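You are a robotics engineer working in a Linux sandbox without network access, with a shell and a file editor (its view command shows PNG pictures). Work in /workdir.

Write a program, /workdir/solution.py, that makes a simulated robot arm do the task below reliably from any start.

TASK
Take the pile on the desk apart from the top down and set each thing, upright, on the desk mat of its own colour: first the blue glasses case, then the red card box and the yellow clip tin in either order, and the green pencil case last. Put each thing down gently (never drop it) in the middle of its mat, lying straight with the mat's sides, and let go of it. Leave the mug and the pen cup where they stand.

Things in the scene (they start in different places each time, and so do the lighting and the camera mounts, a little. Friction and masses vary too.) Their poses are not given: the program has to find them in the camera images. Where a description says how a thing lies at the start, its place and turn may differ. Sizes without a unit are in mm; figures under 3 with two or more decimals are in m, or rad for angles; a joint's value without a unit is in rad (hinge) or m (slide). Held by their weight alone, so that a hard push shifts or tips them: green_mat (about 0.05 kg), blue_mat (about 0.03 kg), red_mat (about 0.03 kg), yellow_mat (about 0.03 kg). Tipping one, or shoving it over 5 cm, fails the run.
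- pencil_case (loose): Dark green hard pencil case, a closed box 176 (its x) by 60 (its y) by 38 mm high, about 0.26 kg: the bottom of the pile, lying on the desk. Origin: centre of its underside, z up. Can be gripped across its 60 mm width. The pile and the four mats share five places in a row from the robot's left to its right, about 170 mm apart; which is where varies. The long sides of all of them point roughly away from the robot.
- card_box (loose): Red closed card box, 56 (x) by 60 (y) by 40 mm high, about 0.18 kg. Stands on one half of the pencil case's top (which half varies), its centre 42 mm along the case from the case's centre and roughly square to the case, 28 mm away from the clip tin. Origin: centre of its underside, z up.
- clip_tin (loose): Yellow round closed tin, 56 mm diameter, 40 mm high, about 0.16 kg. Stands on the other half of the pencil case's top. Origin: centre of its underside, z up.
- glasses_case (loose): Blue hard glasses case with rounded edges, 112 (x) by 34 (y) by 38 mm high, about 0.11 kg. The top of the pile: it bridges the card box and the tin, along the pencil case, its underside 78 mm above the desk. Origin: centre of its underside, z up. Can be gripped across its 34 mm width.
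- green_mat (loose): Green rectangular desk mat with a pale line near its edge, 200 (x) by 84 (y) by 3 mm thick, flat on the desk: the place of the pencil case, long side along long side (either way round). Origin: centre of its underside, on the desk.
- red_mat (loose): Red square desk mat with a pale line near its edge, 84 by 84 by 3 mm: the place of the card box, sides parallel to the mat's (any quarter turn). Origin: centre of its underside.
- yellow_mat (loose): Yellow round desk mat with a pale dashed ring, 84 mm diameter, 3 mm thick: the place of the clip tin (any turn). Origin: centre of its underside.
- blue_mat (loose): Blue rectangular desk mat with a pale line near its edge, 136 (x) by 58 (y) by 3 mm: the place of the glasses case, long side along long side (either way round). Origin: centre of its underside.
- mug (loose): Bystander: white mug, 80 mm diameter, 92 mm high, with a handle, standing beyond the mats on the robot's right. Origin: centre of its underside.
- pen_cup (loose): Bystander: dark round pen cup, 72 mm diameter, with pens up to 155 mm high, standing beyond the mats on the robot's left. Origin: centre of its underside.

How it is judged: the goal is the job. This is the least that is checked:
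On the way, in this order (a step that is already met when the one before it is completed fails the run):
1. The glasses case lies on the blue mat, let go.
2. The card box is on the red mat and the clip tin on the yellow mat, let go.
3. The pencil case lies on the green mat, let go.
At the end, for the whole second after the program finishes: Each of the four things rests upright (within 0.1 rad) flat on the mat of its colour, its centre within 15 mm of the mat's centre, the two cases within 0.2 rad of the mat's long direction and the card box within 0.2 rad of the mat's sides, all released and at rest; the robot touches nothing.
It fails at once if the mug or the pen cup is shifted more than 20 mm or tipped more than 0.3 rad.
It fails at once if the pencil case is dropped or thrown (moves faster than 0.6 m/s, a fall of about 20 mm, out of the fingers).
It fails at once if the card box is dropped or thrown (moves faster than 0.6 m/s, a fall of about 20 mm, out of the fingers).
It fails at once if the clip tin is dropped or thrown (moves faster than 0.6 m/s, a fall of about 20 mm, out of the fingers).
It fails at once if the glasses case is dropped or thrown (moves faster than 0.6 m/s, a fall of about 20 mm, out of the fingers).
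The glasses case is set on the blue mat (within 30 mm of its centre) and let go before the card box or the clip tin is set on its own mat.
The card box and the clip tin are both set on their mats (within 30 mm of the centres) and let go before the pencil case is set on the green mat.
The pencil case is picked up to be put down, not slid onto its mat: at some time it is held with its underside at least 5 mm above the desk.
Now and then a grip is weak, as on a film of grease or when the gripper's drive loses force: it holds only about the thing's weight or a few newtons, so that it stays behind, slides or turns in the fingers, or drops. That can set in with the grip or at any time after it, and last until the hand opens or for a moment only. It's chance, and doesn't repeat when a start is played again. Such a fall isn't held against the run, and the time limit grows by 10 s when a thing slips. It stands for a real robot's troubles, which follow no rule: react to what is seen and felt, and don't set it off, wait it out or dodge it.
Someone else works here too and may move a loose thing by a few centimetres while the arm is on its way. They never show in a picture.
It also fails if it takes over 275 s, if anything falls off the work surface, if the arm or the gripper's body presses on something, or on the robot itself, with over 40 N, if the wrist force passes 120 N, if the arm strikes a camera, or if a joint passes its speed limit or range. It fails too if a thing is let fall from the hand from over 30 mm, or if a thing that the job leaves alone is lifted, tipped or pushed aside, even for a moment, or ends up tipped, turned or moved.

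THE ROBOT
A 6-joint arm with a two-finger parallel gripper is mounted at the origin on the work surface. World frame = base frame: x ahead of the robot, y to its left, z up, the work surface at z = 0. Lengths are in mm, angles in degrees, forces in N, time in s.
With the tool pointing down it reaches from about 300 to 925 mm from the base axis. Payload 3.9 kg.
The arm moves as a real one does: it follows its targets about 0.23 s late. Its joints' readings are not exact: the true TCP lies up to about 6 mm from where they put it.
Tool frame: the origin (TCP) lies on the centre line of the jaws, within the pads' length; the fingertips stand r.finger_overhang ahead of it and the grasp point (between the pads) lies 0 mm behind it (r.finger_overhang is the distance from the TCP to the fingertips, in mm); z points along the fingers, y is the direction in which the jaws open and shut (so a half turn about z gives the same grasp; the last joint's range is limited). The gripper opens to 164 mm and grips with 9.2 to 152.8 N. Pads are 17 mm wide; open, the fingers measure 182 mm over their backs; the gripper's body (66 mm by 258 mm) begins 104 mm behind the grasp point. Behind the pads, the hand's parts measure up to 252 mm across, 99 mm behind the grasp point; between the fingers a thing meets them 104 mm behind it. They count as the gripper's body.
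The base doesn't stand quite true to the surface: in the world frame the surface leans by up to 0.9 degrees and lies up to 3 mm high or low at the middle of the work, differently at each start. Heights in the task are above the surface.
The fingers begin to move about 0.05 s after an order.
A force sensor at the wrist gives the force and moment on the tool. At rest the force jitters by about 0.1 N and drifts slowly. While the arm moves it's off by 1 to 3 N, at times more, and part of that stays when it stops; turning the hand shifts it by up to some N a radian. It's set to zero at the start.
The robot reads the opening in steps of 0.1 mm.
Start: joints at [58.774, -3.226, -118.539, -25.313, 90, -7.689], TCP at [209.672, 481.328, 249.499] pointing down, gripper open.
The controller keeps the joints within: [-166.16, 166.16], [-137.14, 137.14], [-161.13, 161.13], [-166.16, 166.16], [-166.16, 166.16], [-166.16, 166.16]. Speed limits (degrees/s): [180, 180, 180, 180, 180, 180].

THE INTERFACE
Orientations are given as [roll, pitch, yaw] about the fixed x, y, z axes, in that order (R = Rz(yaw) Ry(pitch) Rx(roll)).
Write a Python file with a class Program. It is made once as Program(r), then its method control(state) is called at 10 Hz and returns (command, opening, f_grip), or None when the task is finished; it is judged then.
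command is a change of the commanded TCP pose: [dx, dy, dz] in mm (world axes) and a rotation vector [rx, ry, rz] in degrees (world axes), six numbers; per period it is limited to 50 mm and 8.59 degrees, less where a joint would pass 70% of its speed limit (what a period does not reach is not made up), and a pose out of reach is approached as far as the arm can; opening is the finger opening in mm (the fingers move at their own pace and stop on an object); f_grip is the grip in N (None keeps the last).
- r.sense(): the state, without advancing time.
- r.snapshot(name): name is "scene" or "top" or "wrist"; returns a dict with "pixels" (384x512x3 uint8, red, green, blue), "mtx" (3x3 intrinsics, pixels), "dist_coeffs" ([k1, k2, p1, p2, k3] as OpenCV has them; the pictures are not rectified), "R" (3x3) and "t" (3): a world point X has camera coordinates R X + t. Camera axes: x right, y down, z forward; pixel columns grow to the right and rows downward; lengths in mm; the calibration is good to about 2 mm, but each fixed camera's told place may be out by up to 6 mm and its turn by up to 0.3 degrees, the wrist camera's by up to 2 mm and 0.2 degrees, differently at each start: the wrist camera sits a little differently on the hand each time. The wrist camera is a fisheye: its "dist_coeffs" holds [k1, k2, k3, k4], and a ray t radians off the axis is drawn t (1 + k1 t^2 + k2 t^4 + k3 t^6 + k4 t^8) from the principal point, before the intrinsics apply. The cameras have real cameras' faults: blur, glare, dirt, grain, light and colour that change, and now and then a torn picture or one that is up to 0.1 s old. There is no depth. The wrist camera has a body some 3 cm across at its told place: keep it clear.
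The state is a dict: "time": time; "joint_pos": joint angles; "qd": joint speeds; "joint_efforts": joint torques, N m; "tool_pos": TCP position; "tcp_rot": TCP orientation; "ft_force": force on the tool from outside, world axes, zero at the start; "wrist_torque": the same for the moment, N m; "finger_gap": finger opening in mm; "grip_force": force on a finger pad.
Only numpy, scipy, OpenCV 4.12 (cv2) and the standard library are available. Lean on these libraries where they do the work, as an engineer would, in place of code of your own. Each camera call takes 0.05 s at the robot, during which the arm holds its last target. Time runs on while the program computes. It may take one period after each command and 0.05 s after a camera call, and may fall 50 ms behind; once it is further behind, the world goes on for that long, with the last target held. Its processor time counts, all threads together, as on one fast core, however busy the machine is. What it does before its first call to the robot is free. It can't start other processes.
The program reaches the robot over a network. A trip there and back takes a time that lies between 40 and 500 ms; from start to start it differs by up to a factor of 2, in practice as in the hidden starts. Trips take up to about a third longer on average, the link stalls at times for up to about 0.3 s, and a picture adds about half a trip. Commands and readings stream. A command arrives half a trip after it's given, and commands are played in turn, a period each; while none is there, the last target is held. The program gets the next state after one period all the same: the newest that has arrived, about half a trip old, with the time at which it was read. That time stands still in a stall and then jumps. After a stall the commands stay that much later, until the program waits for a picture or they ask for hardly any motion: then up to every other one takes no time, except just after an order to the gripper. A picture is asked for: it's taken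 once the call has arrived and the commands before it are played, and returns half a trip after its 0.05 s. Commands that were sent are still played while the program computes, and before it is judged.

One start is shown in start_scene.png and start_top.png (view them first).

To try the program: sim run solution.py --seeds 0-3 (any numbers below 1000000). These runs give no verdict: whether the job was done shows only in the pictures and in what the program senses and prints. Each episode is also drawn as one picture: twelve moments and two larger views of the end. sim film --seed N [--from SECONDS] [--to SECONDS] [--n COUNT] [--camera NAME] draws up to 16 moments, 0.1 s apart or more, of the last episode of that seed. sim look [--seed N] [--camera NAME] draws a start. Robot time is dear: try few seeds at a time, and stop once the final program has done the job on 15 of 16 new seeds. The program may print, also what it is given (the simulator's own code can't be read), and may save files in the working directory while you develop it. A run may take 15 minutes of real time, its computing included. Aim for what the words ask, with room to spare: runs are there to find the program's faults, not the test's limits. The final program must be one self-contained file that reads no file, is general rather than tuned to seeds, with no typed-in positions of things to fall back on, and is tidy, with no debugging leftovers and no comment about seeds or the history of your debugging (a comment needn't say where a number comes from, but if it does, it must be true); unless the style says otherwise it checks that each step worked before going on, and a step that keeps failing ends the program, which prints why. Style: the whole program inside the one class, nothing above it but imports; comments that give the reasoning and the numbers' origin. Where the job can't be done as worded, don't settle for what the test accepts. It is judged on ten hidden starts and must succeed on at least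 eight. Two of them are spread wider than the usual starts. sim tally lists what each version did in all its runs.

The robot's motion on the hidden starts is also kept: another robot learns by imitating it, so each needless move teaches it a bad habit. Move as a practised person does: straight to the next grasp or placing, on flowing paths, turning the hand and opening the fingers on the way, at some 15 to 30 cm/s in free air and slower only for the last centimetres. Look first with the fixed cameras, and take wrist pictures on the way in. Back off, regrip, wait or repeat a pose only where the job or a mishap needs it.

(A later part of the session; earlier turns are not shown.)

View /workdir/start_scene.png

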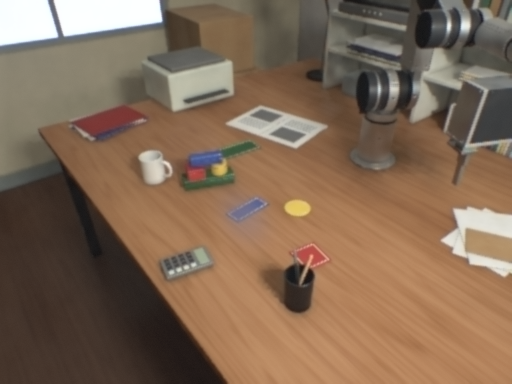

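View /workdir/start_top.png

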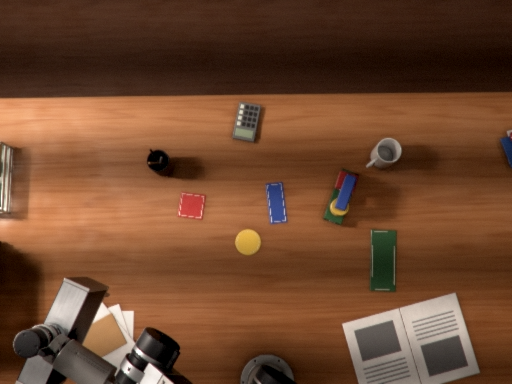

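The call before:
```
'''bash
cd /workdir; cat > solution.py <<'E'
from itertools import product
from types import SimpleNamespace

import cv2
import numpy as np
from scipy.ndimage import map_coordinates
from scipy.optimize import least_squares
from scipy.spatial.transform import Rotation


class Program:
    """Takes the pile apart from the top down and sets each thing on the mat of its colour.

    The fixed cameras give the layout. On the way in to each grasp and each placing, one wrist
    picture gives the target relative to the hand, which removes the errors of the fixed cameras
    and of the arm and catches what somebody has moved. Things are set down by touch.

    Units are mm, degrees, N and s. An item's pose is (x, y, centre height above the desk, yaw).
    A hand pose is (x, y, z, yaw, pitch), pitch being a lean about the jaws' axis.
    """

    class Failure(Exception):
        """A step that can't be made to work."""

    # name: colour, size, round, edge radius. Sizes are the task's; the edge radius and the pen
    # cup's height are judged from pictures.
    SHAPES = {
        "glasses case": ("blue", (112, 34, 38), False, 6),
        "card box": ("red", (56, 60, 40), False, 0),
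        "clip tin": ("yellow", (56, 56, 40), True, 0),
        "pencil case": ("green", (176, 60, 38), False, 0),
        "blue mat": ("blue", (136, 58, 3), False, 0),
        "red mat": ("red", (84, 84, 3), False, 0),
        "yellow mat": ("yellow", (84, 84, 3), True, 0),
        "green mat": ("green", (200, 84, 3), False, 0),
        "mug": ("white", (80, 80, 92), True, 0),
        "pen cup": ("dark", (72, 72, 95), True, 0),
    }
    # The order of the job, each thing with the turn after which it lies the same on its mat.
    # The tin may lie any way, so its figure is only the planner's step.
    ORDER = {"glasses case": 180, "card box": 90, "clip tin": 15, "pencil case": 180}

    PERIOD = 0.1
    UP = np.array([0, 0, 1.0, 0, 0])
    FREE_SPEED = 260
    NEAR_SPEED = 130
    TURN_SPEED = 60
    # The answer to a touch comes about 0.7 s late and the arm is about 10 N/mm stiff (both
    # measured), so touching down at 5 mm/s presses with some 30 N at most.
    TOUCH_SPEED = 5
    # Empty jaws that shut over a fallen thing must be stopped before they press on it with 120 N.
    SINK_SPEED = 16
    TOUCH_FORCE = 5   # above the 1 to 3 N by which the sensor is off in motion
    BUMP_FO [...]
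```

View /workdir/v.png

```text
d/q_14234.pkl 0.9976511001586914 [array([17. ,  7.7]), array([17.3,  8.3])]
  glasses case           scene  good 1 sc 0.73 sup 0.67 spr 1.4 [ 489.2 -193.6   97.     4.5] [1.3 1.2 0.  6.7] rise -0.0+-1.6 marg -1.6 152ms
  glasses case           wrist  good 0 sc 0.11 sup 0.50 spr 0.8 [ 486.  -192.    97.    -1.8] [-1.9  2.8  0.   0.5] rise 0.6+-4.7 marg 0.1 62ms
  blue mat               wrist  good 0 sc 0.00 sup 0.00 spr inf [473.2 -15.5   1.5 -26.9] [-54. -54.   0. -14.] rise 0.0+-0.0 marg 0.0 190ms
   TOUCH diff 1.8755861252861052 desk says 0.0 [0. 0. 0.] believed offset [-3.2  1.6 20.5 -5.1]
  check blue mat         scene  good 0 sc 0.34 sup 0.00 spr inf [525.   34.1   1.5 -12.9] [-2.2 -4.4  0.   0. ] rise 0.0+-0.0 marg 0.0 141ms
  check glasses case     scene  good 1 sc 0.79 sup 0.88 spr 1.9 [533.9  38.   22.  -15.7] [ 0.1 -0.   0.   0.2] rise -0.0+-1.6 marg -1.1 141ms
   CHECK offset [ 6.7 -0.5 20.5 -2.8]
  card box               scene  good 1 sc 0.78 sup 0.65 spr 1.4 [ 531.  -193.2   58.    -0.9] [ 2.7  1.1  0.  -0.9] rise -0.0+-1.6 marg -0.2 156ms
  card box               wrist  good 0 sc 0.03 sup 0.00 spr inf [ 529.8 -240.7   58.    14. ] [  1.5 -46.5   0.   14. ] rise 0.0+-0.0 marg 0.0 22ms
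  red mat                wrist  good 0 sc 0.00 sup 0.00 spr inf [391.9 190.8   1.5 -21.9] [-54. -54.   0. -14.] rise 0.0+-0.0 marg 0.0 179ms
   TOUCH diff 3.73985099257078 desk says 0.0 [0. 0. 0.] believed offset [ 2.  -0.6 21.5 -2.1]
  check red mat          scene  good 0 sc 0.25 sup 0.00 spr inf [445.9 249.2   1.5  -7.9] [0.  4.4 0.  0. ] rise 0.0+-0.0 marg 0.0 97ms
  check card box         scene  good 1 sc 0.67 sup 1.00 spr 2.3 [456.3 244.5  23.   -9.3] [ 0.2  0.   0.  -0. ] rise -0.0+-1.6 marg 0.3 139ms
   CHECK offset [10.4 -0.3 21.5 -1.3]
  clip tin               scene  good 0 sc 0.48 sup 0.31 spr 2.4 [ 450.3 -182.3   58.     0. ] [18. 12.  0.  0.] rise 0.0+-1.6 marg 2.7 50ms
  clip tin               wrist  good 0 sc 0.21 sup 0.17 spr 1.5 [ 441.9 -238.4   58.     0. ] [  9.6 -44.1   0.    0. ] rise -0.2+-5.3 marg -0.0 45ms
  yellow mat             wrist  good 0 sc 0.23 sup 0.12 spr 1.8 [ 453.  -493.2    1.5   -0. ] [ 14.1 -57.5   0.    0. ] rise 0.5+-5.3 marg 0.1 75ms
   TOUCH diff -1.390186586588154 desk says 0.0 [0. 0. 0.] believed offset [ 0.9 -0.7 21.5  0. ]
  check yellow mat       scene  good 0 sc 0.35 sup 0.00 spr inf [ 445.6 -415.9    1.5   -0. ] [ 6.6 19.8  0.   0. ] rise 0.0+-0.0 marg 0.0 23ms
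  check clip tin         scene  good 0 sc 0.33 sup 0.00 spr inf [ 439.9 -445.2   23.     0. ] [ 0.  -8.8  0.   0. ] rise 0.0+-0.0 marg 0.0 25ms
   CHECK offset [ 0.9 -0.7 21.5  0. ]
  pencil case            scene  good 1 sc 0.75 sup 0.67 spr 1.1 [ 484.4 -189.5   19.    -0.8] [4.1 4.7 0.  6.2] rise -0.0+-1.6 marg -2.1 191ms
  pencil case            wrist  good 0 sc 0.07 sup 0.09 spr 30.0 [ 472.9 -189.    19.    -2.4] [-7.5  5.2  0.   4.6] rise -0.0+-5.5 marg -0.0 285ms
  green mat              wrist  good 0 sc 0.11 sup 0.26 spr 30.0 [628.7 105.3   1.5   4. ] [-26.5 -45.1   0.   -1.7] rise -0.0+-5.5 marg -0.0 305ms
   TOUCH diff 3.6785529825894123 desk says 0.0 [0. 0. 0.] believed offset [ 1.  -2.3 20.5  0.3]
  check green mat        scene  good 0 sc 0.23 sup 0.69 spr 2.7 [659.2 149.3   1.5   9. ] [5.1 5.2 0.  4. ] rise -0.0+-1.6 marg -0.6 169ms
  check pencil case      scene  good 1 sc 0.37 sup 0.95 spr 3.8 [673.5 149.8  22.    4.3] [-0.1 -0.7  0.  -0.1] rise -0.0+-1.6 marg -0.0 155ms
   CHECK offset [19.4  5.7 20.5 -0.7]
[]
d/q_2090.pkl 0.887352705001831 [array([ 7.5, -4.2])]
  glasses case           scene  good 1 sc 0.75 sup 0.85 spr 1.0 [476.8 274.5  97.  -28.4] [0.2 0.1 0.  1. ] rise -0.0+-1.6 marg -2.9 145ms
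  glasses case           wrist  good 1 sc 0.89 sup 1.00 spr 0.4 [466.8 277.   97.  -29. ] [-9.8  2.7  0.   0.5] rise -1.4+-3.7 marg -0.7 197ms
  blue mat               wrist  good 1 sc 0.85 sup 0.99 spr 0.5 [650.6 104.6   1.5  -8.5] [19.1 -7.6  0.  -0.9] rise -0.9+-5.1 marg -0.3 196ms
   TOUCH diff -0.5018817408132392 desk says 0.15525307711722924 [-0.7 -0.1 -1.1] believed offset [-6.5  3.5 20.5  2.5]
  check blue mat         scene  good 0 sc 0.19 sup 0.00 spr inf [646.2 104.6   1.5  -8.5] [-4.4  0.   0.   0. ] rise 0.0+-0.0 marg 0.0 108ms
  check glasses case     scene  good 1 sc 0.53 sup 1.00 spr 2.8 [645.4 114.6  22.   -6.5] [-0.7 -0.3  0.  -0.2] rise -0.0+-1.6 marg -0.8 125ms
   CHECK offset [-5.2 10.1 20.5  2. ]
  card box               scene  good 1 sc 0.83 sup 0.92 spr 0.9 [430.9 299.3  58.  -27.9] [0.1 1.4 0.  0.1] rise -0.0+-1.6 marg -1.0 141ms
  card box               wrist  good 1 sc 0.82 sup 0.98 spr 0.6 [429.5 298.3  58.  -26.4] [-1.3  0.4  0.   1.6] rise 1.2+-5.0 marg 0.3 94ms
  red mat                wrist  good 1 sc 0.81 sup 1.00 spr 0.5 [ 444.2 -309.     1.5    3.4] [ 3.1 -4.8  0.   4.7] rise 1.8+-4.8 marg 0.4 181ms
   TOUCH diff -5.531616446955869 desk says 1.2297996055123541 [-0.1 -0.9 -2. ] believed offset [ 3.7  0.7 21.5 -3.4]
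  check red mat          scene  good 0 sc 0.39 sup 0.52 spr 3.1 [ 449.6 -293.9    1.5   -3. ] [ 2.2 -0.   0.   8. ] rise 0.0+-1.6 marg -0.0 160ms
  check card box         scene  good 1 sc 0.70 sup 0.81 spr 2.3 [ 446.7 -293.9   23.    -7.8] [-0.7 -1.5  0.  -0.4] rise -0.0+-1.6 marg -0.7 147ms
   CHECK offset [-0.7  0.1 21.5  3.3]
  clip tin               scene  good 1 sc 0.59 sup 0.61 spr 2.2 [502.5 262.1  58.  -28. ] [-6.6 -1.1  0.  -0. ] rise 0.0+-1.6 marg 1.9 47ms
  clip tin               wrist  good 1 sc 0.75 sup 0.89 spr 0.6 [500.5 256.3  58.  -28. ] [-8.6 -7.   0.   0. ] rise -0.0+-5.1 marg 0.0 30ms
  yellow mat             wrist  good 0 sc 0.00 sup 0.00 spr inf [446.9  44.8   1.5   0. ] [-42.  -52.5   0.    0. ] rise 0.0+-0.0 marg 0.0 36ms
   TOUCH diff -1.4483800325764271 desk says 0.32303669348194847 [-0.1 -0.9 -2.1] believed offset [ 7.  -1.2 21.5 -0. ]
  check yellow mat       scene  good 0 sc 0.28 sup 0.00 spr inf [495.5 106.1   1.5   0. ] [6.6 8.8 0.  0. ] rise 0.0+-0.0 marg 0.0 26ms
  check clip tin         scene  good 0 sc 0.39 sup 0.00 spr inf [487.2  89.5  23.    0. ] [-8.8 -6.6  0.   0. ] rise 0.0+-0.0 marg 0.0 26ms
   CHECK offset [ 7.  -1.2 21.5 -0. ]
  pencil case            scene  good 1 sc 0.82 sup 0.94 spr 0.7 [463.  279.8  19.  -29.6] [-7.  -0.8  0.  -1.6] rise -0.0+-1.6 marg -3.0 171ms
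  pencil case            wrist  good 1 sc 0.93 sup 1.00 spr 0.5 [464.6 277.9  19.  -29.6] [-5.3 -2.7  0.  -1.6] rise -2.3+-5.0 marg -0.7 265ms
  green mat              wrist  good 1 sc 0.76 sup 0.98 spr 0.7 [421.4 -82.7   1.5 -10.7] [1.9 2.7 0.  0.1] rise -2.8+-4.8 marg -0.7 275ms
   TOUCH diff -3.7433636642226453 desk says 0.6425600014247858 [-0.7  0.1 -1.8] believed offset [10.5 -1.4 20.5 -1.3]
  check green mat        scene  good 0 sc 0.02 sup 0.00 spr inf [423.7 -83.2   1.5 -24.8] [  2.2  -4.4   0.  -14. ] rise 0.0+-0.0 marg 0.0 150ms
  check pencil case      scene  good 1 sc 0.66 sup 0.84 spr 3.1 [438.5 -66.9  22.   -7.5] [ 0.6  0.1  0.  -0.8] rise -0.0+-1.6 marg -0.5 200ms
   CHECK offset [17.  12.  20.5  3.2]
[array([-9.8,  2.7]), array([ 9.3, -4.9]), array([-6.7, -2.1]), array([-5.7,  1.9])]
d/q_21558.pkl 0.8756856918334961 [array([-4.7, -7.2])]
  glasses case           scene  good 1 sc 0.73 sup 0.80 spr 1.4 [469.7 205.4  97.   -0.2] [0.3 0.4 0.  1.2] rise -0.0+-1.6 marg -1.8 153ms
  glasses case           wrist  good 1 sc 0.88 sup 0.90 spr 0.4 [469.3 214.4  97.   -1.7] [-0.1  9.3  0.  -0.3] rise -2.9+-3.8 marg -0.7 73ms
  blue mat               wrist  good 1 sc 0.90 sup 0.99 spr 0.4 [ 423.  -412.6    1.5    1.1] [-8.6 17.8  0.   0.3] rise -1.2+-5.1 marg -0.4 229ms
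   TOUCH diff -2.5665827175182194 desk says 0.646452066133407 [-1.4  0.8 -1. ] believed offset [  8.9 -27.8  20.5  -1.1]
  check blue mat         scene  good 0 sc 0.70 sup 0.00 spr inf [ 420.8 -408.2    1.5    1.1] [-2.2  4.4  0.   0. ] rise 0.0+-0.0 marg 0.0 124ms
  check glasses case     scene  good 0 sc 0.81 sup 0.53 spr 2.2 [ 435.5 -433.7   22.     8.1] [3.6 6.7 0.  8.1] rise 0.0+-1.6 marg -0.4 218ms
   CHECK offset [  8.9 -27.8  20.5  -1.1]
  card box               scene  good 1 sc 0.81 sup 0.87 spr 1.3 [430.3 212.1  58.    1.9] [-6.8  1.7  0.   1.9] rise -0.0+-1.6 marg -0.9 172ms
  card box               wrist  good 1 sc 0.93 sup 0.96 spr 0.5 [430.8 211.5  58.    0.9] [-6.4  1.1  0.   0.9] rise 0.8+-5.0 marg -0.1 34ms
  red mat                wrist  good 1 sc 0.81 sup 1.00 spr 0.4 [ 622.6 -243.2    1.5   11.6] [ 2.7  1.1  0.  -0.9] rise 3.5+-4.7 marg 0.8 289ms
   TOUCH diff 2.1099465190022784 desk says 1.402012577549154 [-0.6  2.2 -2.2] believed offset [-2.5 -9.  21.5 -1.6]
  check red mat          scene  good 0 sc 0.51 sup 0.35 spr 3.2 [ 624.5 -237.     1.5   11.5] [ 1.9  6.2  0.  -0.1] rise -0.0+-1.6 marg 0.0 133ms
  check card box         scene  good 1 sc 0.71 sup 0.87 spr 1.7 [ 620.2 -251.7   23.    12.6] [-0.  1.  0.  1.] rise -0.0+-1.6 marg 0.1 141ms
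   CHECK offset [-2.4 -8.5 21.5  0.9]
  clip tin               scene  good 1 sc 0.53 sup 0.74 spr 1.6 [516.6 222.2  58.   -0. ] [ 9.9 -5.8  0.  -0. ] rise 0.0+-1.6 marg 2.5 58ms
  clip tin               wrist  good 1 sc 0.88 sup 0.92 spr 0.5 [515.4 214.1  58.    0. ] [  8.6 -13.9   0.    0. ] rise 1.4+-5.1 marg 0.5 32ms
  yellow mat             wrist  good 1 sc 0.75 sup 1.00 spr 0.4 [422.8 372.1   1.5  -0. ] [-0.1  2.4  0.  -0. ] rise 5.8+-4.7 marg 1.3 60ms
   TOUCH diff -0.15708504305306548 desk says 0.006639504137767593 [0.  1.2 0.7] believed offset [  1.1 -11.8  21.5   0. ]
  check yellow mat       scene  good 0 sc 0.49 sup 0.00 spr inf [427.2 376.5   1.5  -0. ] [4.4 4.4 0.  0. ] rise 0.0+-0.0 marg 0.0 24ms
  check clip tin         scene  good 0 sc 0.55 sup 0.52 spr 3.7 [416.3 363.9  23.   -0. ] [-7.6  3.6  0.  -0. ] rise -0.0+-1.6 marg -0.7 46ms
   CHECK offset [  1.1 -11.8  21.5   0. ]
  pencil case            scene  good 1 sc 0.76 sup 0.71 spr 1.3 [462.5 213.   19.   -0.4] [-9.5 -6.5  0.  -0.4] rise -0.0+-1.6 marg -2.2 190ms
  pencil case            wrist  good 1 sc 0.92 sup 1.00 spr 0.5 [473.7 214.2  19.    0.6] [ 1.7 -5.2  0.   0.6] rise -3.3+-5.0 marg -1.0 250ms
  green mat              wrist  good 1 sc 0.86 sup 0.99 spr 0.5 [619.1 -55.1   1.5  -8. ] [ 1.3 -0.5  0.   0.5] rise -1.6+-4.8 marg -0.4 299ms
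   TOUCH diff 2.0712783837481012 desk says -0.006654660858539219 [-0.4  0.7  0.4] believed offset [-3.  -9.  20.5 -4. ]
  check green mat        scene  good 0 sc 0.28 sup 0.35 spr 4.6 [619.9 -56.1   1.5 -13.9] [ 5.3  3.6  0.  -6.1] rise 0.0+-1.6 marg -0.0 171ms
  check pencil case      scene  good 1 sc 0.82 sup 0.83 spr 2.1 [623.4 -59.2  22.  -12.6] [-0.3 -0.3  0.   0. ] rise -0.0+-1.6 marg -1.2 183ms
   CHECK offset [ 8.8  0.5 20.5 -4.8]
[array([-0.1,  9.3]), array([-8.7, 27.1]), array([ 2.6, 10.4]), array([-0.1, 11.7]), array([2.9, 9.8])]
```

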